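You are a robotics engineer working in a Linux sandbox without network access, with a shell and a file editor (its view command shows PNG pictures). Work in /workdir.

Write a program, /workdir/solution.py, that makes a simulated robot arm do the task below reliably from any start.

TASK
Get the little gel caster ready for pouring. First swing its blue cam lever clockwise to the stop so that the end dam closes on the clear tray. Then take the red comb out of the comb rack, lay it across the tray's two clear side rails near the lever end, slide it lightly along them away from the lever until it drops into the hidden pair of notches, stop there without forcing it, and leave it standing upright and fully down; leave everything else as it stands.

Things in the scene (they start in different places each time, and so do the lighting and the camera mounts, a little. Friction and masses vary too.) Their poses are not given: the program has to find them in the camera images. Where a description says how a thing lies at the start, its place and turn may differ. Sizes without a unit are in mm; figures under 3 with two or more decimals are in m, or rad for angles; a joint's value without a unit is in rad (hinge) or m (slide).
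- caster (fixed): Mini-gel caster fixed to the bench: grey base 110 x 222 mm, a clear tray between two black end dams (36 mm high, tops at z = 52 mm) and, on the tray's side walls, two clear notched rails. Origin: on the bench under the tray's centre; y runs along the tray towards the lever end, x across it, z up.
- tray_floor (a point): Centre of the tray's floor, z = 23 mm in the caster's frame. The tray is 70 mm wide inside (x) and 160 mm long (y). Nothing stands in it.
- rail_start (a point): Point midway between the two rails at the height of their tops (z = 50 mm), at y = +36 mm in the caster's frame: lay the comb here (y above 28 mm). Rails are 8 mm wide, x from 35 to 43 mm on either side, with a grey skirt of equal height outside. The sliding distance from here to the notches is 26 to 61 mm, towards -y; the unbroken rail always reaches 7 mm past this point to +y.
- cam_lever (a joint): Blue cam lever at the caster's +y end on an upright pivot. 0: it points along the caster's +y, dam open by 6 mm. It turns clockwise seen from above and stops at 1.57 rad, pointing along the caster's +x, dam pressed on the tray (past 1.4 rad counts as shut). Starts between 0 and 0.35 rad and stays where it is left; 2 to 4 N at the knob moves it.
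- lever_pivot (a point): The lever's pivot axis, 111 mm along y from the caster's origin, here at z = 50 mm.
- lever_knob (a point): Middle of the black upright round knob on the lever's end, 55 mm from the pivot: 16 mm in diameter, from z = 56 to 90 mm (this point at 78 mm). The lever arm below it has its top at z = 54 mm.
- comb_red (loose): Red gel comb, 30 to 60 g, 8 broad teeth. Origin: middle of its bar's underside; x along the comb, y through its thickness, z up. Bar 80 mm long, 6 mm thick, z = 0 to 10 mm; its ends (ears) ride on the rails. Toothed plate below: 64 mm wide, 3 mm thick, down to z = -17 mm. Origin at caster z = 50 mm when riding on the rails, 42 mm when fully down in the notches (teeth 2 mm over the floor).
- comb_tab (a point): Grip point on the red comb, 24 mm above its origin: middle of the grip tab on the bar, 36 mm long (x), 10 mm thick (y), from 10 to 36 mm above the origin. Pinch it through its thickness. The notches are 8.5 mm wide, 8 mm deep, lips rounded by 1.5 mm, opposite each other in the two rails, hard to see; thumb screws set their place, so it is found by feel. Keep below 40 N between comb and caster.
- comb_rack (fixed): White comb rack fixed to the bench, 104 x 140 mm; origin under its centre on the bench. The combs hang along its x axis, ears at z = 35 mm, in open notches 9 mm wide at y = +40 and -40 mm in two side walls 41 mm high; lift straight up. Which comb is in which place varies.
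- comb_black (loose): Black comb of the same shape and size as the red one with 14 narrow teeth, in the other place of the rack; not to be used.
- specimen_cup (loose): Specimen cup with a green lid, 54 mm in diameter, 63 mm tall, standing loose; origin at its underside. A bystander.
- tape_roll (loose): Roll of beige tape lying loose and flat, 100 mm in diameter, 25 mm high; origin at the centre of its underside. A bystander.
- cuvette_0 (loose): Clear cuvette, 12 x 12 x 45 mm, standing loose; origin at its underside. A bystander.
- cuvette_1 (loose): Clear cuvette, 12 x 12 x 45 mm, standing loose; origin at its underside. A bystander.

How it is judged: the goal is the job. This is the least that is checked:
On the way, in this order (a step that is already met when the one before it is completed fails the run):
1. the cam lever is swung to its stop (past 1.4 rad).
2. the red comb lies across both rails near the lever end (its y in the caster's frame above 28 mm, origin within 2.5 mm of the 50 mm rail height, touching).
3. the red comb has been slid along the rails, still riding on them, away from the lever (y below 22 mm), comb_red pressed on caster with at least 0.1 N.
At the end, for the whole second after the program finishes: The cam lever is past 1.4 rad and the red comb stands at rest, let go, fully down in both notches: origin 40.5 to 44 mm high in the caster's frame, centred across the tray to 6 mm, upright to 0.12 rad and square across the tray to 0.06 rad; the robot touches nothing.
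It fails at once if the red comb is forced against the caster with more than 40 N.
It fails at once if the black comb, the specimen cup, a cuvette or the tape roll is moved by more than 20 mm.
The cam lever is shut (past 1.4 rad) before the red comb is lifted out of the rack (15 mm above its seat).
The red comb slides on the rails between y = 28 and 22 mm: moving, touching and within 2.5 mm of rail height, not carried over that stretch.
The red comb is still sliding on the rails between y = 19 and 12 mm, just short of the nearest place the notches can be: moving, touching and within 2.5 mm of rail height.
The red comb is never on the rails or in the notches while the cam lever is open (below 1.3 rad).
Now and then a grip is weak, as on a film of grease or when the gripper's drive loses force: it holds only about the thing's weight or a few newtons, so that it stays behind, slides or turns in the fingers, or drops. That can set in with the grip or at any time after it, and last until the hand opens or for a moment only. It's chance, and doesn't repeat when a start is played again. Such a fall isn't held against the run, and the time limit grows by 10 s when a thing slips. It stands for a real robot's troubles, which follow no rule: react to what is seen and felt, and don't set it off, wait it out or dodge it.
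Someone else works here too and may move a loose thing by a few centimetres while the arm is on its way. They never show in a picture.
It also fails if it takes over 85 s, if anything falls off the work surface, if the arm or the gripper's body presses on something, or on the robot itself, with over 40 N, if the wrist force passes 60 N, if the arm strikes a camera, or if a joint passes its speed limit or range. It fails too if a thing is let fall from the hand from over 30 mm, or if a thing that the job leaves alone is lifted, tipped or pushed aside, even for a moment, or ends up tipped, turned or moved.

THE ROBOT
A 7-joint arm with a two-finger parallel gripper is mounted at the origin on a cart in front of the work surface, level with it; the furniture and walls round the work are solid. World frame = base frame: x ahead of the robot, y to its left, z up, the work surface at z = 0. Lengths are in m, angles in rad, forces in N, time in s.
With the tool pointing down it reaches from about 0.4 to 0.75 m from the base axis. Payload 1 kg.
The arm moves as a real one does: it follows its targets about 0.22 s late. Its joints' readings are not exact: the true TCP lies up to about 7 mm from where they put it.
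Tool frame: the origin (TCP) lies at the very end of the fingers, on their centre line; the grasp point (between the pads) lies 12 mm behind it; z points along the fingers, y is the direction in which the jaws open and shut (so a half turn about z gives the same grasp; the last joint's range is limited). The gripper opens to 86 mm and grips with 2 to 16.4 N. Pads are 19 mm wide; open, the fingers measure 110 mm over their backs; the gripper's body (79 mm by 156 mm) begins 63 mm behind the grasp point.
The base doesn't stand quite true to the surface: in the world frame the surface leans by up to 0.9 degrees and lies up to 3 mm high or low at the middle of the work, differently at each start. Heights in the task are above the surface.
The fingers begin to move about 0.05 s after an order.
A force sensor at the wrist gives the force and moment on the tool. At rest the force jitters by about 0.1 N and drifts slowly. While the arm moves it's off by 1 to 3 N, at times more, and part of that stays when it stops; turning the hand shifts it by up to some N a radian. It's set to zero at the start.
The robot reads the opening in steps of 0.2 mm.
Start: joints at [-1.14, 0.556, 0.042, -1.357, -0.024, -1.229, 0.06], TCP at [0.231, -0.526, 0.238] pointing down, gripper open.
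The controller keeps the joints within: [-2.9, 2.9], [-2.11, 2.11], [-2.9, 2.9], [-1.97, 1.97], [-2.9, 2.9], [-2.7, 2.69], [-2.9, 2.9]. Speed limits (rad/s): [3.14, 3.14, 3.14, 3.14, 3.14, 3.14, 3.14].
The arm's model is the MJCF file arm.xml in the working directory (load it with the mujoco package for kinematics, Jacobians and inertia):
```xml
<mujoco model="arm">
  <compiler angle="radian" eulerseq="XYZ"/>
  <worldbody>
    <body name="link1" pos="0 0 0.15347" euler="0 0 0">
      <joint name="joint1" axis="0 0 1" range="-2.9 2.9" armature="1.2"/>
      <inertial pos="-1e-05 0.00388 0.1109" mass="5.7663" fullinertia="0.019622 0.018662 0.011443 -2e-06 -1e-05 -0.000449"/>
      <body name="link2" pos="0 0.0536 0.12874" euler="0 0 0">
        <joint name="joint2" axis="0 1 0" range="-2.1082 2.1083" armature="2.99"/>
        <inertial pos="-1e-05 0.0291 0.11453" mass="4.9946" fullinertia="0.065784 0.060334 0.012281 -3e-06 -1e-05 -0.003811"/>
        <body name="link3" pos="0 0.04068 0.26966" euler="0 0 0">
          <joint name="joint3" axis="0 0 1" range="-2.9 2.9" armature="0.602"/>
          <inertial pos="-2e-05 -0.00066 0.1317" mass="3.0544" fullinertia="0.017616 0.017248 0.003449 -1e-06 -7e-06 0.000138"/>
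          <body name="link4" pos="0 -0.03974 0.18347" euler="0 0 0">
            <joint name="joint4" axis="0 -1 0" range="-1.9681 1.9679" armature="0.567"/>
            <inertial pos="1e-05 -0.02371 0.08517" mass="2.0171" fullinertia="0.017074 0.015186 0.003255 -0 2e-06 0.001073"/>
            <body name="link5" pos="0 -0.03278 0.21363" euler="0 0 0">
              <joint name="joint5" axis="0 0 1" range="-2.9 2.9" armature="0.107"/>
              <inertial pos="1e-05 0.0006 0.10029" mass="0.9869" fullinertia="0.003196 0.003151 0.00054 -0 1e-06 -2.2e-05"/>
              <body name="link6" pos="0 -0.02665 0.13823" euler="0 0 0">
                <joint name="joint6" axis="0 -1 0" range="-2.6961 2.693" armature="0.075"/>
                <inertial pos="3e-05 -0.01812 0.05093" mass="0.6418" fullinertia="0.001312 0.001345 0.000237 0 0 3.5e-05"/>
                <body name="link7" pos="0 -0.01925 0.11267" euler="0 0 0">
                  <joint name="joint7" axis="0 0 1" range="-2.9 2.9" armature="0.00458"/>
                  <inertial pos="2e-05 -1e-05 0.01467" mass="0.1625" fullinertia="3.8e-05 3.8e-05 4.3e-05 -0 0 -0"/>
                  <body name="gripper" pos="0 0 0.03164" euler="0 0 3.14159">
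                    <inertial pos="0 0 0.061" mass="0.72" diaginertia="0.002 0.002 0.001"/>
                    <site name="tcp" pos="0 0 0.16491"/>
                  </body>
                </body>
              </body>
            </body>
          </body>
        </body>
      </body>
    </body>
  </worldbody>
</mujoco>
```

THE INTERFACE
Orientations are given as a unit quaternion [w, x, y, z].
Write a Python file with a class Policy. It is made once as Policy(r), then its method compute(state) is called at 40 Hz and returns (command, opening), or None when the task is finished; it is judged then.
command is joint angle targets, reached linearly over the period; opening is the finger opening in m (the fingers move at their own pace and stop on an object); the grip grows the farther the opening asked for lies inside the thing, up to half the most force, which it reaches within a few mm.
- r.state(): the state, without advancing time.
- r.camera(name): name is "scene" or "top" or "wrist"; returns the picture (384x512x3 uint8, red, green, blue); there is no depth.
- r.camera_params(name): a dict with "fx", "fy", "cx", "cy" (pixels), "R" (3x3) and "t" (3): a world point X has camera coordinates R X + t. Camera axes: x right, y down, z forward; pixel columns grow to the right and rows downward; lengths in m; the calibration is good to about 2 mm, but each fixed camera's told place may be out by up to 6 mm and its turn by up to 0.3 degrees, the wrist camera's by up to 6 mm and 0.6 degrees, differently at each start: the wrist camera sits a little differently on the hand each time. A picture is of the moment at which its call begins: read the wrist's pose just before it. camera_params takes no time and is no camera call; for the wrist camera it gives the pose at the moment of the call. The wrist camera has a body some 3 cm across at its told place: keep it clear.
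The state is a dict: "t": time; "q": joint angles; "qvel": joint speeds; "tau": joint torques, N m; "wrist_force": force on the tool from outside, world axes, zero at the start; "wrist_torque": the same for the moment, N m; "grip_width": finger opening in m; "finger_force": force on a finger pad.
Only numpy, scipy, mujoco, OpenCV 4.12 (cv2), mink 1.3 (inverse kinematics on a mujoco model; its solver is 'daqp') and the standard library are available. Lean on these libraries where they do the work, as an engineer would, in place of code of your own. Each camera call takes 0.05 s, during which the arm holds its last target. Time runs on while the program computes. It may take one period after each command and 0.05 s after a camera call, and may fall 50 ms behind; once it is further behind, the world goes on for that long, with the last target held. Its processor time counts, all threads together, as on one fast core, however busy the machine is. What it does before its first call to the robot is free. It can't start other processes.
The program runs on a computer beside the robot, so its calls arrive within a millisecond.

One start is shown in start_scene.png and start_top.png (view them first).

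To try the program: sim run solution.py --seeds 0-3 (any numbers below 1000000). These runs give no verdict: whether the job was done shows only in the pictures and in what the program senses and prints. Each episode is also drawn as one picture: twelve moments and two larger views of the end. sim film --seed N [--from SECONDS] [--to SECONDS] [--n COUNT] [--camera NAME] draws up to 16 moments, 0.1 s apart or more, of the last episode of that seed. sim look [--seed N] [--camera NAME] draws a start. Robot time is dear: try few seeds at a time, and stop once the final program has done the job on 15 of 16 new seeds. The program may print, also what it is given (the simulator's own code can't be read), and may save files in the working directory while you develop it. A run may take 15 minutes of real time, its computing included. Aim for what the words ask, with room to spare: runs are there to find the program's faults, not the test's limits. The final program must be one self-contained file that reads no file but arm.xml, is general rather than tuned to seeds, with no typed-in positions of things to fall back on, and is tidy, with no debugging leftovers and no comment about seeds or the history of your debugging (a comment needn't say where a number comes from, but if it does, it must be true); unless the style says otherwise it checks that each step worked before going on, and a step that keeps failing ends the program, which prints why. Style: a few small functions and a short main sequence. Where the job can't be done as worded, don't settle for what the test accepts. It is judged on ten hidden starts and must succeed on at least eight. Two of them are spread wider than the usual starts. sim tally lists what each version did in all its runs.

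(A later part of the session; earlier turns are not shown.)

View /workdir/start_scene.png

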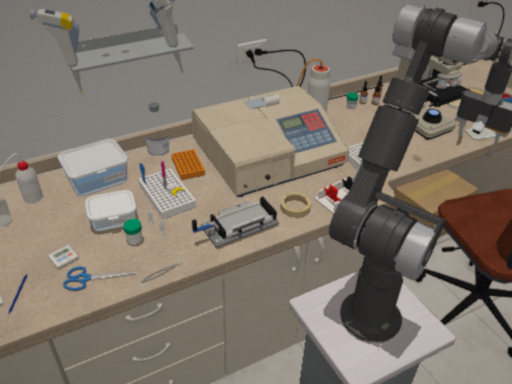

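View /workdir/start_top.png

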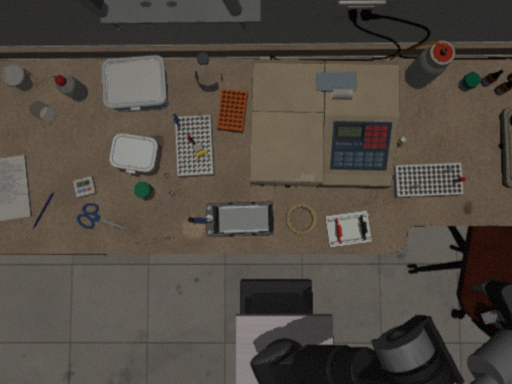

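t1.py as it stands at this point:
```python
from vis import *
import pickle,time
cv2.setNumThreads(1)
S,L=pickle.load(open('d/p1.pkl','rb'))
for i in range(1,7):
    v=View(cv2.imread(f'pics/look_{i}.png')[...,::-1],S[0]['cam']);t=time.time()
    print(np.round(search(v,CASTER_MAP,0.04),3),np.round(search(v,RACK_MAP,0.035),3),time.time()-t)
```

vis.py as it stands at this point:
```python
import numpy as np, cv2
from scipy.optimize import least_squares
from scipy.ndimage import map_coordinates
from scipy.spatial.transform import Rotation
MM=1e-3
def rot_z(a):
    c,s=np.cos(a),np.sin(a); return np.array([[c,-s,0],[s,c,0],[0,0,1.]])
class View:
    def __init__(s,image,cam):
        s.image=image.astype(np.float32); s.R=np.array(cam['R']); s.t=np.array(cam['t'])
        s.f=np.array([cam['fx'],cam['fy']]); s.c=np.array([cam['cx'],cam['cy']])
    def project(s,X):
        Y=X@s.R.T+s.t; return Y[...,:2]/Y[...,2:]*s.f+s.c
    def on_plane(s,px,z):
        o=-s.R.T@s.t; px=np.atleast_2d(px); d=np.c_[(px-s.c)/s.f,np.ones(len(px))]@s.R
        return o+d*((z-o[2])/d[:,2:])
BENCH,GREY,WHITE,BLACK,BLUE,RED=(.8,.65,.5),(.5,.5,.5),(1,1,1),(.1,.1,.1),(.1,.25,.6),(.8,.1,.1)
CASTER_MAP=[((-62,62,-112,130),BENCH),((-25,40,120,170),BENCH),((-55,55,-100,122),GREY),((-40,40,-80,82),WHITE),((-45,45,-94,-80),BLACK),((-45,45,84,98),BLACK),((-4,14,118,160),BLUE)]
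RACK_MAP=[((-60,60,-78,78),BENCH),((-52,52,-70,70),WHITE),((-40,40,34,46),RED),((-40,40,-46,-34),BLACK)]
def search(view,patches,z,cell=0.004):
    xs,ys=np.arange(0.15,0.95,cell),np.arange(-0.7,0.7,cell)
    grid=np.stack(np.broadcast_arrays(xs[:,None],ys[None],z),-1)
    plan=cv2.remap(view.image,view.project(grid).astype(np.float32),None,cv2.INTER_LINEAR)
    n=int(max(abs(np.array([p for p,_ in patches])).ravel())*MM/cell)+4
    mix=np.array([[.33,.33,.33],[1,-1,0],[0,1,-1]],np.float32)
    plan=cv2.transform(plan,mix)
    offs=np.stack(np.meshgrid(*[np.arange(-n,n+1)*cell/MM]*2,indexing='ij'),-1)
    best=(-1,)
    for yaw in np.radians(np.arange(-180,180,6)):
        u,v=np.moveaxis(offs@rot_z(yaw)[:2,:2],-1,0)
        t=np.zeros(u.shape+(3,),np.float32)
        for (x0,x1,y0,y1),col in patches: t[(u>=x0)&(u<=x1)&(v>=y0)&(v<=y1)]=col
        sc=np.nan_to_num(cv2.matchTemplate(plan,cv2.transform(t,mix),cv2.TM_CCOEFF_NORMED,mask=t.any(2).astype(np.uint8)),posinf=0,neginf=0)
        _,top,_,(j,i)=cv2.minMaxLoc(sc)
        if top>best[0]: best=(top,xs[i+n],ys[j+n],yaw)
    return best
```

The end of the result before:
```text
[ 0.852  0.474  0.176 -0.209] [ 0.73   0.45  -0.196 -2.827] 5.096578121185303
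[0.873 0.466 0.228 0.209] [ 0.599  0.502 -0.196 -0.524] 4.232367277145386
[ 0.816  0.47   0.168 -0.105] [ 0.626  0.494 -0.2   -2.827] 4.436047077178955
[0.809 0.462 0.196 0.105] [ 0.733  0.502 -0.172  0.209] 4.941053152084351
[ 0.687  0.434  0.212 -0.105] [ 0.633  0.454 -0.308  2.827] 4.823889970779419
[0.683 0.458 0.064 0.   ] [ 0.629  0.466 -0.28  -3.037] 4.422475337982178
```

```bash
cd /workdir; python - <<'E'
s=open('vis.py').read()
s=s.replace("sc=np.nan_to_num(cv2.matchTemplate(plan,cv2.transform(t,mix),cv2.TM_CCOEFF_NORMED,mask=t.any(2).astype(np.uint8)),posinf=0,neginf=0)","used=t.any(2); t[~used]=t[used].mean(0)\n        sc=cv2.matchTemplate(plan,cv2.transform(t,mix),cv2.TM_CCOEFF_NORMED)")
s=s.replace("cell=0.004","cell=0.006").replace("-180,180,6","-180,180,8").replace("/cell)+4","/cell)+1")
s=s.replace("    best=(-1,)\n","    best=(-1,);al=[]\n").replace("        if top>best","        al.append((top,xs[i+n],ys[j+n],yaw))\n        if top>best").replace("    return best","    return (*best,max([a[0] for a in al if np.hypot(a[1]-best[1],a[2]-best[2])>0.03 or np.cos(a[3]-best[3])<0.8]))")
open('vis.py','w').write(s)
E
python t1.py
```

```text
[ 0.712  0.474  0.176 -0.209  0.602] [ 0.658  0.45  -0.196 -2.723  0.508] 0.6719350814819336
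[0.67  0.468 0.23  0.209 0.551] [ 0.602  0.504 -0.196 -0.489  0.396] 0.6127707958221436
[0.63  0.468 0.17  3.002 0.611] [ 0.584  0.492 -0.202 -2.862  0.406] 0.6160411834716797
[0.646 0.462 0.194 0.07  0.531] [ 0.652  0.504 -0.172  0.209  0.477] 0.6111197471618652
[ 0.394  0.438  0.212 -0.07   0.352] [ 0.557  0.45  -0.304  2.862  0.447] 0.608954906463623
[ 0.438  0.456  0.068 -0.07   0.341] [ 0.561  0.468 -0.28  -3.002  0.42 ] 0.6145191192626953
```

```bash
cd /workdir; python - <<'E'
s=open('vis.py').read()
a=s.index('BENCH,GREY'); 
s=s[:a]+'''BENCH,GREY,WHITE,BLACK,BLUE,RED=(120,100,80),(75,75,78),(140,140,145),(20,20,20),(15,40,95),(110,20,20)
CASTER_MAP=[((-64,64,-114,132),BENCH),((-25,45,120,170),BENCH),((-55,55,-100,122),GREY),((-40,40,-80,82),WHITE),((-45,45,-94,-80),BLACK),((-45,45,84,98),BLACK),((-3,13,118,156),BLUE)]
RACK_MAP=[((-60,60,-78,78),BENCH),((-52,52,-70,70),WHITE),((-40,40,34,46),RED),((-40,40,-46,-34),BLACK)]
def tones(rgb):
    r,g,b=cv2.split(rgb); total=r+g+b+40
    return cv2.merge([0.25*np.log(total),(r-b)/total,(r-g)/total])
def search(view,patches,z,cell=0.006):
    xs,ys=np.arange(0.15,0.9,cell),np.arange(-0.65,0.65,cell)
    grid=np.stack(np.broadcast_arrays(xs[:,None],ys[None],z),-1)
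    plan=tones(cv2.remap(cv2.GaussianBlur(view.image,(0,0),0.8),view.project(grid).astype(np.float32),None,cv2.INTER_LINEAR))
    n=int(max(abs(np.array([p for p,_ in patches])).ravel())*MM/cell)+1
    offs=np.stack(np.meshgrid(*[np.arange(-n,n+1)*cell/MM]*2,indexing='ij'),-1)
    best=(-1,);al=[]
    for yaw in np.radians(np.arange(-180,180,8)):
        u,v=np.moveaxis(offs@rot_z(yaw)[:2,:2],-1,0)
        t=np.zeros(u.shape+(3,),np.float32)
        for (x0,x1,y0,y1),col in patches: t[(u>=x0)&(u<=x1)&(v>=y0)&(v<=y1)]=col
        used=t.any(2); t=tones(t); t[~used]=t[used].mean(0)
        sc=cv2.matchTemplate(plan,t,cv2.TM_CCOEFF_NORMED)
        _,top,_,(j,i)=cv2.minMaxLoc(sc)
        al.append((top,xs[i+n],ys[j+n],yaw))
        if top>best[0]: best=(top,xs[i+n],ys[j+n],yaw)
    return (*best,max([a[0] for a in al if np.hypot(a[1]-best[1],a[2]-best[2])>0.03 or np.cos(a[3]-best[3])<0.8]))
'''
open('vis.py','w').write(s)
E
python t1.py; sed 's/t=tones(t); t\[~used\]=t\[used\].mean(0)/t=tones(t)/; s/cv2.TM_CCOEFF_NORMED)/cv2.TM_CCOEFF_NORMED,mask=used.astype("u1"))/' vis.py > vis2.py; sed 's/from vis/from vis2/' t1.py | python -
```

```text
[ 0.682  0.474  0.178 -0.209  0.49 ] [ 0.694  0.444 -0.2   -2.723  0.529] 0.44829463958740234
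[0.597 0.468 0.232 0.209 0.453] [ 0.748  0.498 -0.194 -0.489  0.502] 0.4756639003753662
[ 0.588  0.474  0.166 -0.07   0.516] [ 0.676  0.492 -0.2   -2.862  0.497] 0.3967118263244629
[0.561 0.462 0.196 0.07  0.386] [ 0.645  0.504 -0.17   0.209  0.511] 0.37748074531555176
[ 0.483  0.438  0.214 -0.07   0.36 ] [ 0.651  0.456 -0.308  2.862  0.494] 0.3926975727081299
[ 0.491  0.456  0.064 -0.07   0.311] [ 0.596  0.468 -0.284 -3.142  0.418] 0.37771153450012207
[ 0.845  0.474  0.178 -0.209  0.651] [ 0.731  0.444 -0.2   -2.723  0.566] 1.5428462028503418
[0.794 0.468 0.226 0.209 0.636] [ 0.772  0.498 -0.194 -0.489  0.549] 1.4513170719146729
[ 0.745  0.474  0.166 -0.07   0.685] [ 0.693  0.492 -0.2   -2.862  0.535] 1.2584307193756104
[0.825 0.462 0.196 0.07  0.612] [ 0.687  0.504 -0.17   0.209  0.549] 1.2918190956115723
[ 0.715  0.426  0.214 -0.209  0.571] [ 0.681  0.456 -0.308  2.862  0.531] 1.3509693145751953
[ 0.772  0.456  0.064 -0.07   0.523] [ 0.636  0.468 -0.284 -3.142  0.465] 1.6971495151519775
```

```bash
cd /workdir; cat base.py vis.py > p2.py; cat >> p2.py <<'E'
class Policy:
    def __init__(s,r): s.a=Arm(r); s.g=s.main()
    def compute(s,st): return next(s.g,None)
    def main(s):
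        a=s.a; S=[a.shot('top'),a.shot()]
        v=View(S[0]['im'],S[0]['cam']); C=search(v,CASTER_MAP,0.04); K=search(v,RACK_MAP,0.035); print(C,K)
        c=lambda x,y,z: np.array([C[1],C[2],0])+rot_z(C[3])@[x,y,z]
        k=lambda x,y,z: np.array([K[1],K[2],0])+rot_z(K[3])@[0,0.04,0]+rot_z(ky)@[x,y,z]
        ky=(K[3]+np.pi/2)%np.pi-np.pi/2
        for p,y,o in [(k(0,0,0.16),ky,0.085),(k(0,0,0.10),ky,0.04),(k(0,0.04,0.12),ky,0.04),(c(0,0.03,0.18),C[3],0.06),(c(0,0.0,0.10),C[3],0.085),(c(0.05,0.03,0.13),C[3],0.03),(c(0,0.05,0.17),C[3]+0.8,0.085),(c(0,0.0,0.2),C[3]+1.57,0.085),(c(0,0.09,0.13),C[3]+1.57,0.085)]:
            a.open=o
            yield from a.move(p,y); yield from a.wait(0.5); S.append(a.shot())
        cc=S[-1]['cam'];p,R=S[-1]['fk'];print(R.T@(-cc['R'].T@cc['t']-p),(R.T@cc['R'].T)[:,2],cc['fx'],cc['cx'],cc['cy'])
        pickle.dump((S,np.array(a.log),C,K),open(f'd/p2_{C[2]*1000:.0f}.pkl','wb'))
E
sim run p2.py --seeds 1-4; ls d
```

```text
seed 1: ran (15.82 s, 0.2 s of it while the program computed)
  peaks (forces smoothed over 0.04 s; joint_speed as a share of its limit): {'wrist_N': 1.77, 'joint_speed': 0.49}
  printed:
    (0.6374271512031555, np.float64(0.4380000000000003), np.float64(0.21400000000000075), np.float64(0.20943951023931956), 0.45773008465766907) (0.7511203289031982, np.float64(0.4620000000000003), np.float64(-0.21199999999999963), np.float64(-0.4886921905584123), 0.48808276653289795)
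    [ 0.0703  0.0124 -0.1453] [-0.265  -0.0007  0.9642] 307.69861733667466 255.5413126895134 191.82158048524585
seed 2: ran (15.46 s, 0.16 s of it while the program computed)
  peaks (forces smoothed over 0.04 s; joint_speed as a share of its limit): {'wrist_N': 1.84, 'joint_speed': 0.48}
  printed:
    (0.6185721755027771, np.float64(0.4500000000000003), np.float64(0.1600000000000007), np.float64(-0.20943951023931956), 0.5162845849990845) (0.6848996877670288, np.float64(0.4620000000000003), np.float64(-0.21799999999999964), np.float64(-3.001966313430247), 0.5179803967475891)
    [ 0.0703  0.0124 -0.1453] [-0.265  -0.0007  0.9642] 307.69861733667466 255.5413126895134 191.82158048524585
seed 3: ran (15.57 s, 0.24 s of it while the program computed)
  peaks (forces smoothed over 0.04 s; joint_speed as a share of its limit): {'wrist_N': 1.82, 'joint_speed': 0.48}
  printed:
    (0.5944467782974243, np.float64(0.4440000000000003), np.float64(0.18400000000000072), np.float64(0.06981317007977318), 0.3940822184085846) (0.7147014737129211, np.float64(0.4740000000000003), np.float64(-0.1879999999999996), np.float64(0.20943951023931956), 0.523719310760498)
    [ 0.0703  0.0124 -0.1453] [-0.265  -0.0007  0.9642] 307.69861733667466 255.5413126895134 191.82158048524585
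seed 4: ran (15.74 s, 0.17 s of it while the program computed)
  peaks (forces smoothed over 0.04 s; joint_speed as a share of its limit): {'wrist_N': 2.45, 'joint_speed': 0.47}
  printed:
    (0.517180860042572, np.float64(0.4380000000000003), np.float64(0.19600000000000073), np.float64(-0.20943951023931956), 0.3618627190589905) (0.65885329246521, np.float64(0.4440000000000003), np.float64(-0.32599999999999973), np.float64(2.8623399732707004), 0.5037961602210999)
    [ 0.0703  0.0124 -0.1453] [-0.265  -0.0007  0.9642] 307.69861733667466 255.5413126895134 191.82158048524585
seed 1 drawn, picture: /workdir/pics/film_6_1.png
seed 2 drawn, picture: /workdir/pics/film_6_2.png
seed 3 drawn, picture: /workdir/pics/film_6_3.png
seed 4 drawn, picture: /workdir/pics/film_6_4.png
4 run
p1.pkl
p2_160.pkl
p2_184.pkl
p2_196.pkl
p2_214.pkl
```

```bash
cd /workdir; python -c "
import cv2,numpy as np,pickle,glob
np.set_printoptions(precision=4,suppress=True,linewidth=150)
rows=[]
for f in sorted(glob.glob('d/p2*')):
  S,L,C,K=pickle.load(open(f,'rb'))
  rows.append(np.hstack([S[i]['im'][...,::-1] for i in (3,5,6,10)]))
  print(f)
  for s in S[2:]:
    i=np.searchsorted(L[:,0],s['st']['t'])-1;print(s['st']['q'],L[i,1:4]-s['fk'][0],s['fk'][1][:2,2])
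cv2.imwrite('m.png',np.vstack(rows))"
```

View /workdir/m.png

```text
d/p2_160.pkl
[-0.4861  0.5524  0.0408 -1.6136 -0.0261 -0.9762 -0.5757] [ 0.0003  0.0003 -0.    ] [-0.0001 -0.0002]
[-0.4829  0.6339  0.0372 -1.6705 -0.0298 -0.8356 -0.5733] [-0.0008  0.0004 -0.001 ] [ 0.0018 -0.001 ]
[-0.4212  0.5677  0.0371 -1.7307 -0.0298 -0.8439 -0.5088] [0.0007 0.0017 0.0002] [-0.0011 -0.0021]
[ 0.4112  0.454   0.0434 -1.718  -0.0227 -0.9702  0.6727] [0.0001 0.     0.0001] [-0.0003  0.0002]
[ 0.3665  0.544   0.0392 -1.8517 -0.0282 -0.7446  0.6291] [-0.0005 -0.0018 -0.0009] [0.0013 0.0018]
[ 0.3597  0.5952  0.0384 -1.642  -0.0285 -0.9065  0.6188] [0.001  0.001  0.0007] [-0.0011 -0.0014]
[ 0.4432  0.4895  0.0413 -1.6925 -0.0247 -0.9601 -0.0943] [-0.0009  0.0009  0.0002] [ 0.0004 -0.0008]
[ 0.3611  0.3989  0.0441 -1.7404 -0.0205 -1.0027 -0.948 ] [ 0.0002 -0.0006 -0.    ] [ 0.0001 -0.0001]
[ 0.5048  0.5843  0.0406 -1.6583 -0.0273 -0.8994 -0.8049] [ 0.0003  0.0001 -0.0004] [-0.0004  0.0009]
d/p2_184.pkl
[-0.2906  0.4713  0.0421 -1.7586 -0.0243 -0.9123 -0.4471] [ 0.0002  0.0003 -0.    ] [-0.0001 -0.0001]
[-0.2866  0.5615  0.0379 -1.8167 -0.0294 -0.7618 -0.4435] [-0.001   0.0002 -0.001 ] [ 0.002  -0.0006]
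[-0.2139  0.5008  0.0378 -1.8584 -0.0283 -0.7832 -0.3686] [0.0004 0.0017 0.0002] [-0.0006 -0.0018]
[ 0.4686  0.4484  0.0437 -1.7275 -0.0221 -0.9665  0.4511] [ 0.0003 -0.      0.0001] [-0.0007  0.0005]
[ 0.4175  0.5486  0.0391 -1.8425 -0.0287 -0.7492  0.4008] [-0.0004 -0.0017 -0.0009] [0.0013 0.0016]
[ 0.4338  0.5983  0.0384 -1.636  -0.0287 -0.9094  0.4143] [0.0006 0.0019 0.0007] [-0.0009 -0.0016]
[ 0.5063  0.477   0.0416 -1.7142 -0.0244 -0.9509 -0.3105] [-0.0007  0.0004  0.0002] [ 0.0004 -0.0007]
[ 0.4123  0.4046  0.0444 -1.7314 -0.0206 -1.0061 -1.1762] [ 0.0003 -0.0007  0.    ] [-0.      0.0001]
[ 0.5774  0.5602  0.0407 -1.7045 -0.0271 -0.8774 -1.0104] [ 0.0002  0.0002 -0.0004] [-0.0004  0.0006]
d/p2_196.pkl
[-0.683   0.6123  0.04   -1.5029 -0.027  -1.0271 -0.3559] [ 0.0005  0.0003 -0.0001] [-0.0002 -0.    ]
[-0.68    0.6881  0.0368 -1.5597 -0.0301 -0.8923 -0.3542] [-0.0007  0.0005 -0.0011] [ 0.0016 -0.0013]
[-0.6151  0.6361  0.0366 -1.5971 -0.0301 -0.9092 -0.2867] [0.001  0.0014 0.0003] [-0.0014 -0.0015]
[ 0.4873  0.4618  0.0438 -1.7047 -0.0227 -0.9756  0.7483] [ 0.0002 -0.0003  0.0001] [-0.0004  0.0006]
[ 0.4455  0.5476  0.0386 -1.8446 -0.0291 -0.7481  0.708 ] [-0.0006 -0.0014 -0.0009] [0.0015 0.0011]
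[ 0.4303  0.5987  0.0383 -1.6351 -0.0289 -0.9098  0.6892] [0.0009 0.0011 0.0007] [-0.0008 -0.0018]
[ 0.517   0.4993  0.0412 -1.6754 -0.0248 -0.9674 -0.0209] [-0.0009  0.0008  0.0002] [ 0.0004 -0.0006]
[ 0.4402  0.4031  0.0442 -1.7335 -0.0206 -1.0052 -0.869 ] [ 0.0002 -0.0006 -0.    ] [0.0001 0.    ]
[ 0.5743  0.5974  0.0404 -1.6331 -0.0274 -0.9115 -0.736 ] [ 0.0003  0.0001 -0.0004] [-0.0005  0.0009]
d/p2_214.pkl
[-0.334   0.5131  0.0413 -1.6846 -0.0252 -0.9444  0.206 ] [ 0.0002  0.0003 -0.    ] [-0.0001 -0.0001]
[-0.3305  0.5987  0.0374 -1.742  -0.0295 -0.7994  0.2096] [-0.0009  0.0003 -0.001 ] [ 0.002  -0.0007]
[-0.2564  0.5815  0.0374 -1.7046 -0.0295 -0.857   0.2837] [0.0009 0.0013 0.0004] [-0.0014 -0.0015]
[ 0.531   0.4572  0.0433 -1.7127 -0.0223 -0.9724  0.3735] [ 0.0001 -0.      0.0001] [-0.0004  0.0005]
[ 0.4788  0.5594  0.0389 -1.821  -0.0287 -0.7599  0.3218] [-0.0003 -0.0017 -0.0009] [0.0012 0.0017]
[ 0.5031  0.6086  0.038  -1.6161 -0.0288 -0.919   0.3434] [0.0004 0.002  0.0007] [-0.0008 -0.0018]
[ 0.5695  0.4829  0.0414 -1.7039 -0.0245 -0.9552 -0.3873] [-0.0007  0.0003  0.0002] [ 0.0004 -0.0007]
[ 0.4738  0.4177  0.044  -1.7107 -0.0209 -1.0141 -1.2548] [ 0.0005 -0.0006  0.0002] [-0.0004 -0.0001]
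[ 0.6427  0.5611  0.0406 -1.7029 -0.0271 -0.8781 -1.0848] [ 0.0001  0.0002 -0.0004] [-0.0004  0.0006]
```

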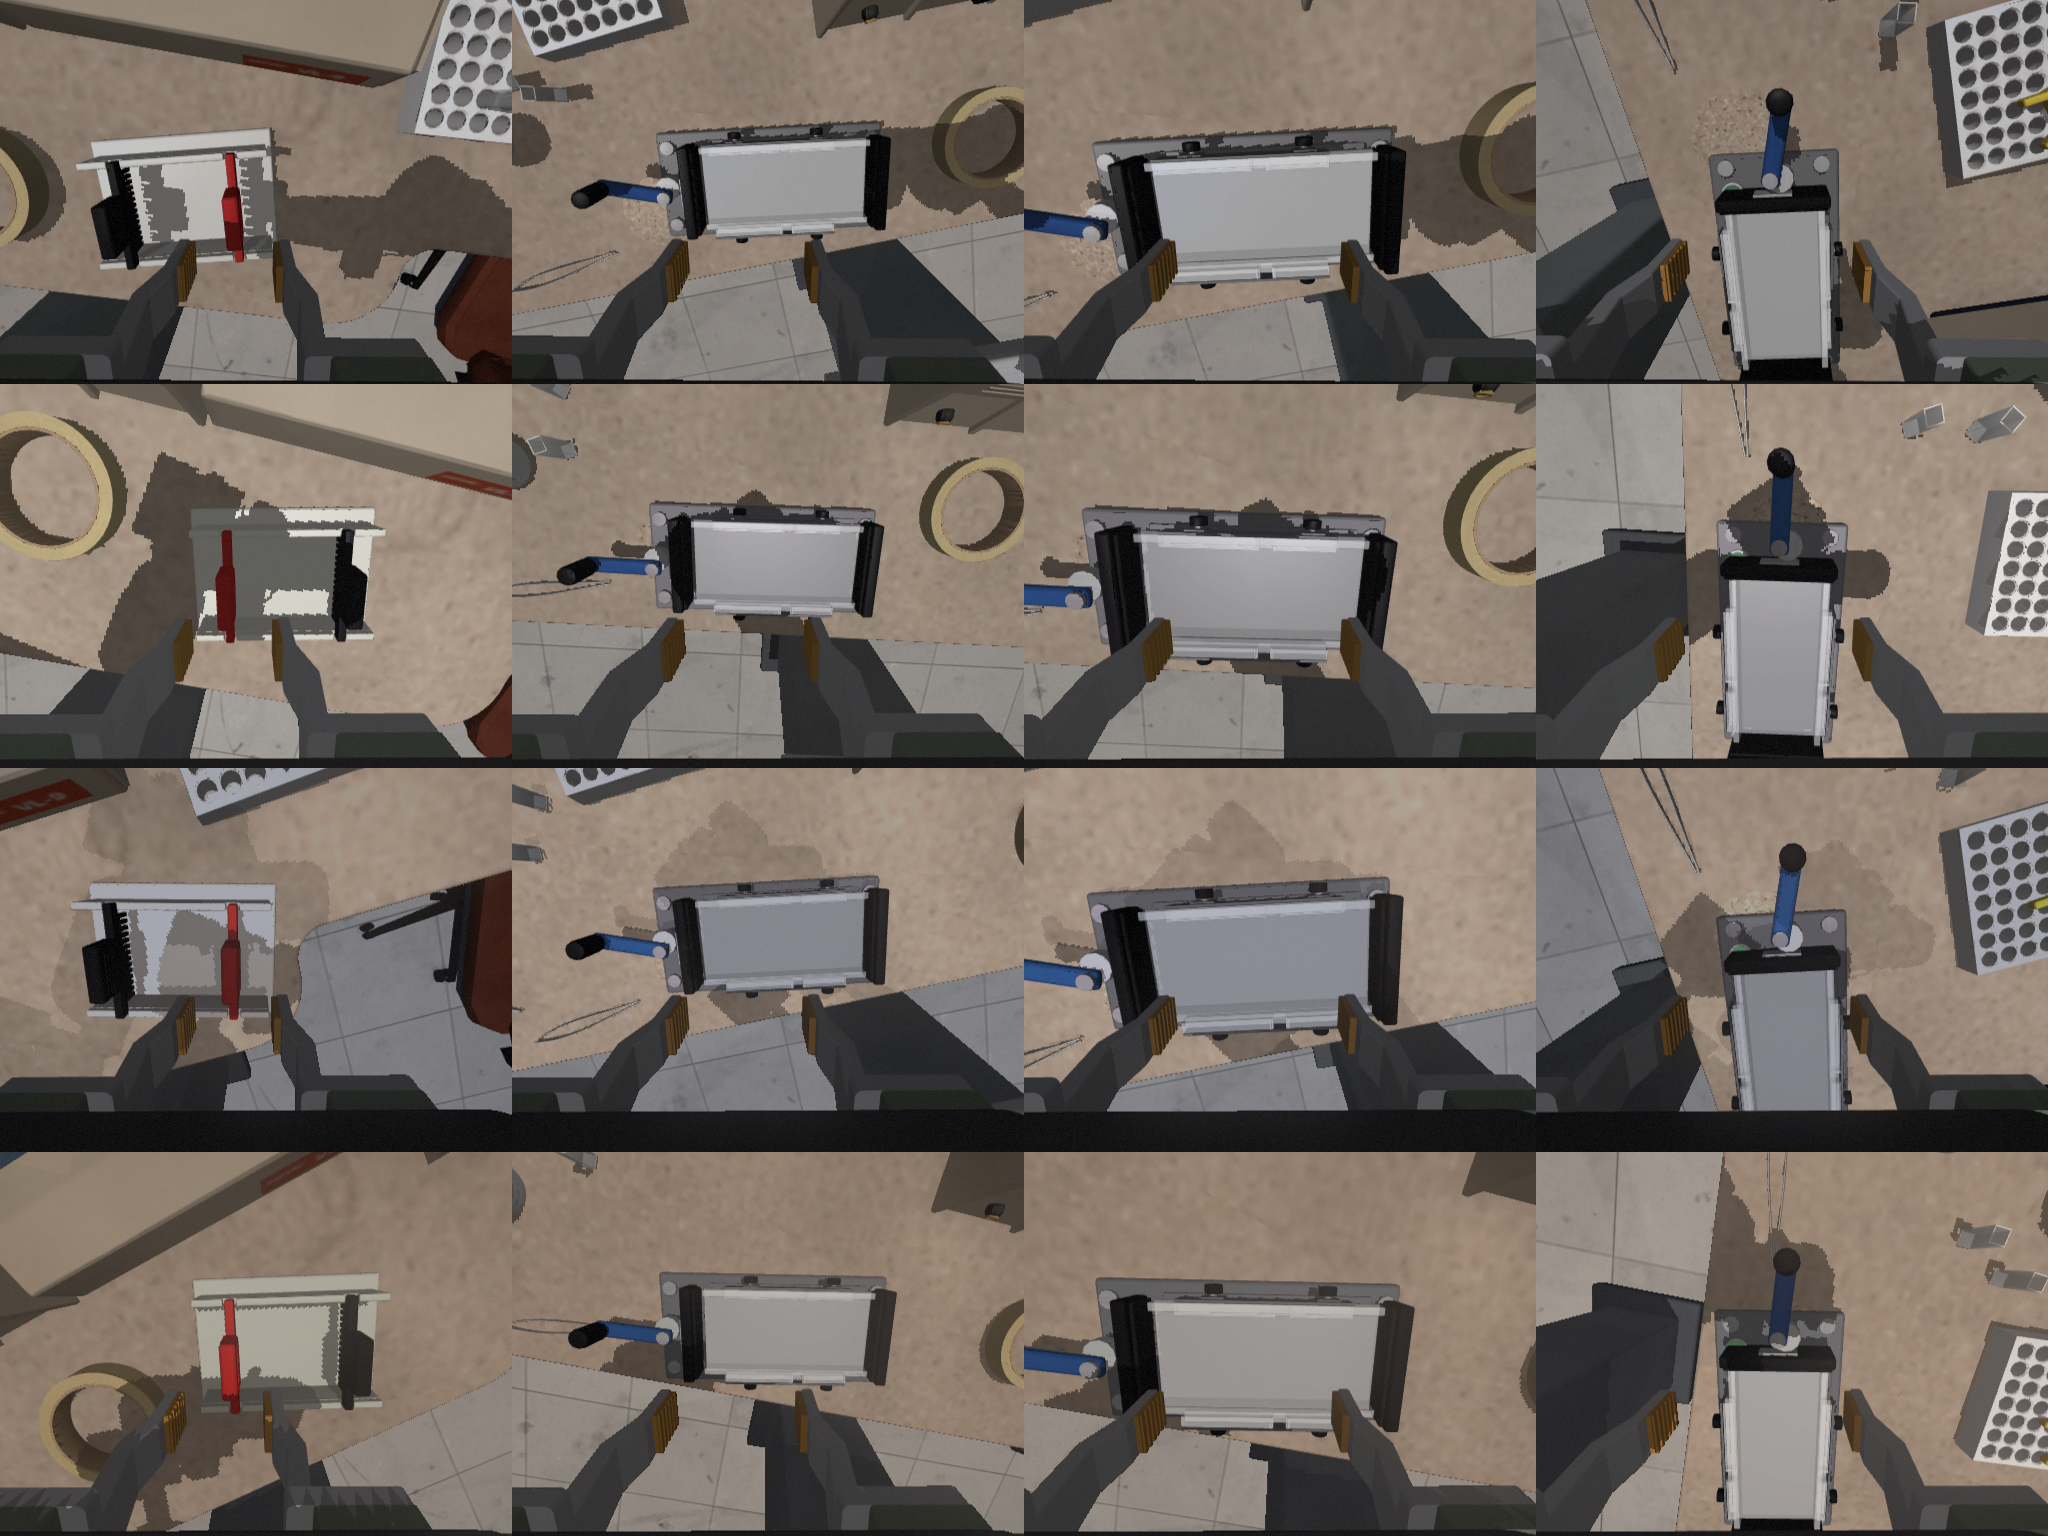

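```bash
cd /workdir; cat > fitlib.py <<'E'
from vis import *
import itertools
def box(x0,x1,y0,y1,z0,z1,bevel=0):
    c=np.array(list(itertools.product((x0,x1),(y0,y1),(z0,z1))),float)
    if bevel:
        inward=np.sign(c.mean(0)-c)*bevel
        c=np.vstack([c+inward*(1-e) for e in np.eye(3)])
    return c*MM
def peg(x,y,r,z0,z1):
    a=np.linspace(0,2*np.pi,12,endpoint=False)
    return np.vstack([np.c_[x+r*np.cos(a),y+r*np.sin(a),np.full(12,z)] for z in (z0,z1)])*MM
TONES={'dark':lambda r,g,b:-(r+g+b)/3,'grey':lambda r,g,b:600*(b-r)/(r+g+b+20),'red':lambda r,g,b:r-1.2*g,'blue':lambda r,g,b:b-1.2*r,'pad':lambda r,g,b:g-1.5*b}
def tone(view,name):
    if not hasattr(view,'tones'): view.tones={}
    if name not in view.tones: view.tones[name]=TONES[name](*cv2.split(view.image))
    return view.tones[name]
def find_edges(view,parts,reach,step=4):
    """returns i,j,u (into stacked vertices), normal, found px, ok"""
    pix=[view.project(v) for _,v in parts]
    hulls=[cv2.convexHull(p.astype(np.float32),returnPoints=False).ravel() for p in pix]
    starts=np.cumsum([0]+[len(p) for p in pix]); out=[]
    offs=np.arange(-reach-1,reach+1.01,0.5)
    for k,(name,_) in enumerate(parts):
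        if name is None: continue
        i,j=hulls[k],np.roll(hulls[k],-1); d=pix[k][j]-pix[k][i]; ln=np.linalg.norm(d,axis=1)
        s=np.arange(0,ln.sum(),min(step,ln.sum()/12)); cum=np.r_[0,np.cumsum(ln)]; e=np.searchsorted(cum,s,'right')-1
        u=(s-cum[e])/ln[e]; p=pix[k][i[e]]+u[:,None]*d[e]; n=np.c_[d[e,1],-d[e,0]]/ln[e,None]
        keep=np.all((p>3)&(p<np.array(view.image.shape[1::-1])-4),1)
        for m,(other,_) in enumerate(parts):
            if m>k or (m<k and other==name):
                h=pix[m][hulls[m]]; dd=np.roll(h,-1,0)-h; nn=np.c_[dd[:,1],-dd[:,0]]/np.linalg.norm(dd,axis=1)[:,None]
                keep&=(p@nn.T-(h*nn).sum(1)).max(1)>1.5
        e,u,p,n=e[keep],u[keep],p[keep],n[keep]
        if not len(e): continue
        prof=cv2.remap(tone(view,name),(p[:,None]+offs[:,None]*n[:,None]).astype(np.float32),None,cv2.INTER_LINEAR,borderMode=cv2.BORDER_REPLICATE)
        fall=np.clip(prof[:,:-4]-prof[:,4:],0,None); o=offs[2:-2]
        b=np.argmax(np.sqrt(fall)*np.exp(-0.5*(o/reach)**2),1)
        w=fall**2*(abs(o-o[b,None])<=1.5)+1e-9; shift=(w*o).sum(1)/w.sum(1)
        ok=fall[np.arange(len(b)),b]>12
        out.append(np.c_[starts[k]+i[e],starts[k]+j[e],u,n,p+shift[:,None]*n,ok,np.full(len(e),k)])
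    return np.vstack(out) if out else np.zeros((0,9))
def misses(view,parts,E):
    P=view.project(np.vstack([v for _,v in parts])); a,b=P[E[:,0].astype(int)],P[E[:,1].astype(int)]
    return ((a+E[:,2:3]*(b-a)-E[:,5:7])*E[:,3:5]).sum(1)*E[:,7]
def draw(view,parts,E=None,k=3,crop=True):
    im=cv2.resize((255*(view.image[...,::-1]/255)**0.7).astype('u1'),None,fx=k,fy=k,interpolation=cv2.INTER_CUBIC)
    for name,v in parts:
        h=cv2.convexHull((((view.project(v)+.5)*k-.5)*16).astype(np.int32)); cv2.polylines(im,[h],True,(0,255,0) if name else (255,128,0),1,cv2.LINE_AA,4)
    if E is not None:
        r=misses(view,parts,E)
        for e,x in zip(E,r):
            if e[7]: cv2.circle(im,tuple(((e[5:7]+.5)*k-.5).round().astype(int)),2,(0,255,255) if abs(x)<1 else (255,0,255),-1)
    return im
def place(parts,p,R): return [(n,v@R.T+p) for n,v in parts]
def RV(v): return Rotation.from_rotvec(v).as_matrix()
def shifted(s,dc,base=None):
    import copy
    v=copy.copy(base) if base else View(s['im'],s['cam']); p,R=s['fk']; Rc=s['cam']['R']; o=-Rc.T@s['cam']['t']+R@dc[:3]
    v.R=Rc@RV(R@dc[3:6]).T; v.t=-v.R@o; return v
E
cat > geo.py <<'E'
from fitlib import *
import pickle,glob
np.set_printoptions(precision=2,suppress=True,linewidth=170)
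D=[pickle.load(open(f,'rb')) for f in sorted(glob.glob('d/p2*'))]
G0=dict(bx=55,by0=-100,by1=122,bz=16,dx=45,f0=-93,f1=-80,mw=13,z0=21,arm=6,armz=46,kr=8,pw=9.5,pt=4,pz0=-24,pz1=0,px=0,pin=0)
names=list(G0)
def caster(g,ang,gap):
    lever=place([('blue',box(-g['arm'],g['arm'],-7,60,g['armz'],54,1)),('dark',peg(0,55,g['kr'],56,88))],np.array([0,.111,0]),rot_z(-ang))
    return [('grey',box(-g['bx'],g['bx'],g['by0'],g['by1'],g['bz']-8,g['bz'],1)),('dark',box(-g['dx'],g['dx'],g['f0'],g['f1'],g['z0'],52,1)),('dark',box(-g['dx'],g['dx'],80+gap,80+gap+g['mw'],g['z0'],52,1)),(None,box(-47,-35,-80,80,23,50)),(None,box(35,47,-80,80,23,50))]+lever
def pads(g,w):
    return [('pad',box(g['px']-g['pw'],g['px']+g['pw'],s*(w/2+g['pin']),s*(w/2+g['pt']),g['pz0'],g['pz1'])) for s in (-1,1)]
def fingers(w):
    return [(None,np.vstack([box(-10,10,s*w/2,s*(w/2+8),-24,0),box(-13,13,s*(w/2+3),s*(w/2+22),-70,-50)])) for s in (-1,1)]
x=np.r_[list(G0.values()),np.concatenate([[0]*6+[d[2][1]*1e3,d[2][2]*1e3,0,0,0,d[2][3]*100,15,5.5] for d in D])].astype(float)
x0=x.copy(); ng=len(G0)
sig=np.r_[[5]*ng,([3]*3+[.5]*3+[20,20,4,1,1,10,20,1])*len(D)]; sig[names.index('px')]=.01; sig[names.index('f1')]=.01;sig[names.index('pz1')]=.3
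B=[[View(s['im'],s['cam']) for s in d[0]] for d in D]
for b in B:
    for v in b: v.tones={}
def scenes(x):
    g=dict(zip(names,x)); out=[]
    for k,d in enumerate(D):
        y=x[ng+14*k:ng+14*k+14]; dc=np.r_[y[:3]*MM,y[3:6]/100]
        cp=place(caster(g,y[12]/100,y[13]),y[6:9]*MM,RV([y[9]/100,y[10]/100,0])@rot_z(y[11]/100))
        for i in range(2,11):
            s=d[0][i]; v=shifted(s,dc,B[k][i]); w=s['st']['grip_width']*1e3
            if i>=5: out.append((v,cp+place(fingers(w),*s['fk'])))
            if i in(2,3,5,6,9): out.append((v,place(pads(g,w),*s['fk'])))
    return out
for reach in (16,12,8,5,3,3):
    E=[find_edges(v,p,reach,6) for v,p in scenes(x)]
    f=lambda x: np.concatenate([misses(v,p,e) for (v,p),e in zip(scenes(x),E)]+[(x-x0)/sig])
    x=least_squares(f,x,loss='cauchy',f_scale=reach/5,max_nfev=5).x
    print(reach,np.median(abs(f(x))))
print({k:round(float(v),2) for k,v in zip(names,x)}); print(x[ng:].reshape(-1,14))
sc=scenes(x); pickle.dump(x,open('d/geo.pkl','wb'))
ims=[draw(v,p,e,2) for (v,p),e in zip(sc,E)]
cv2.imwrite('m.png',np.vstack([np.hstack([ims[2],ims[4]]),np.hstack([ims[11+5],ims[22+8]])]))
E
time python geo.py
```

View /workdir/m.png

```text
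16 1.8452678601126737
12 1.7328363465738026
8 1.453912277823747
5 0.5702402070967634
3 0.38851788697119705
3 0.44343366011216917
{'bx': 54.4, 'by0': -98.3, 'by1': 125.64, 'bz': 15.89, 'dx': 43.59, 'f0': -91.85, 'f1': -80.0, 'mw': 14.12, 'z0': 19.49, 'arm': 6.73, 'armz': 49.21, 'kr': 8.0, 'pw': 9.18, 'pt': 3.37, 'pz0': -25.03, 'pz1': 0.57, 'px': -0.75, 'pin': 0.13}
[[  3.6   -0.52   2.41   0.6    0.34  -1.09 451.86 161.52   1.04  -0.1   -0.76 -15.81  18.34   2.18]
 [ -2.    -0.42   4.52  -0.34   0.5    0.38 444.57 193.    -2.88   0.62  -4.35   3.72   9.26   3.77]
 [ -2.61  -0.18  -3.34  -0.43   0.4    0.85 446.97 195.92   3.94   0.89   0.18 -16.67  17.01   4.1 ]
 [  0.28   4.22   1.99   0.01   0.65   0.31 442.2  209.45   2.72   0.15  -0.41  18.59  11.98   3.05]]

real	0m6.357s
user	0m9.347s
sys	0m0.395s
```

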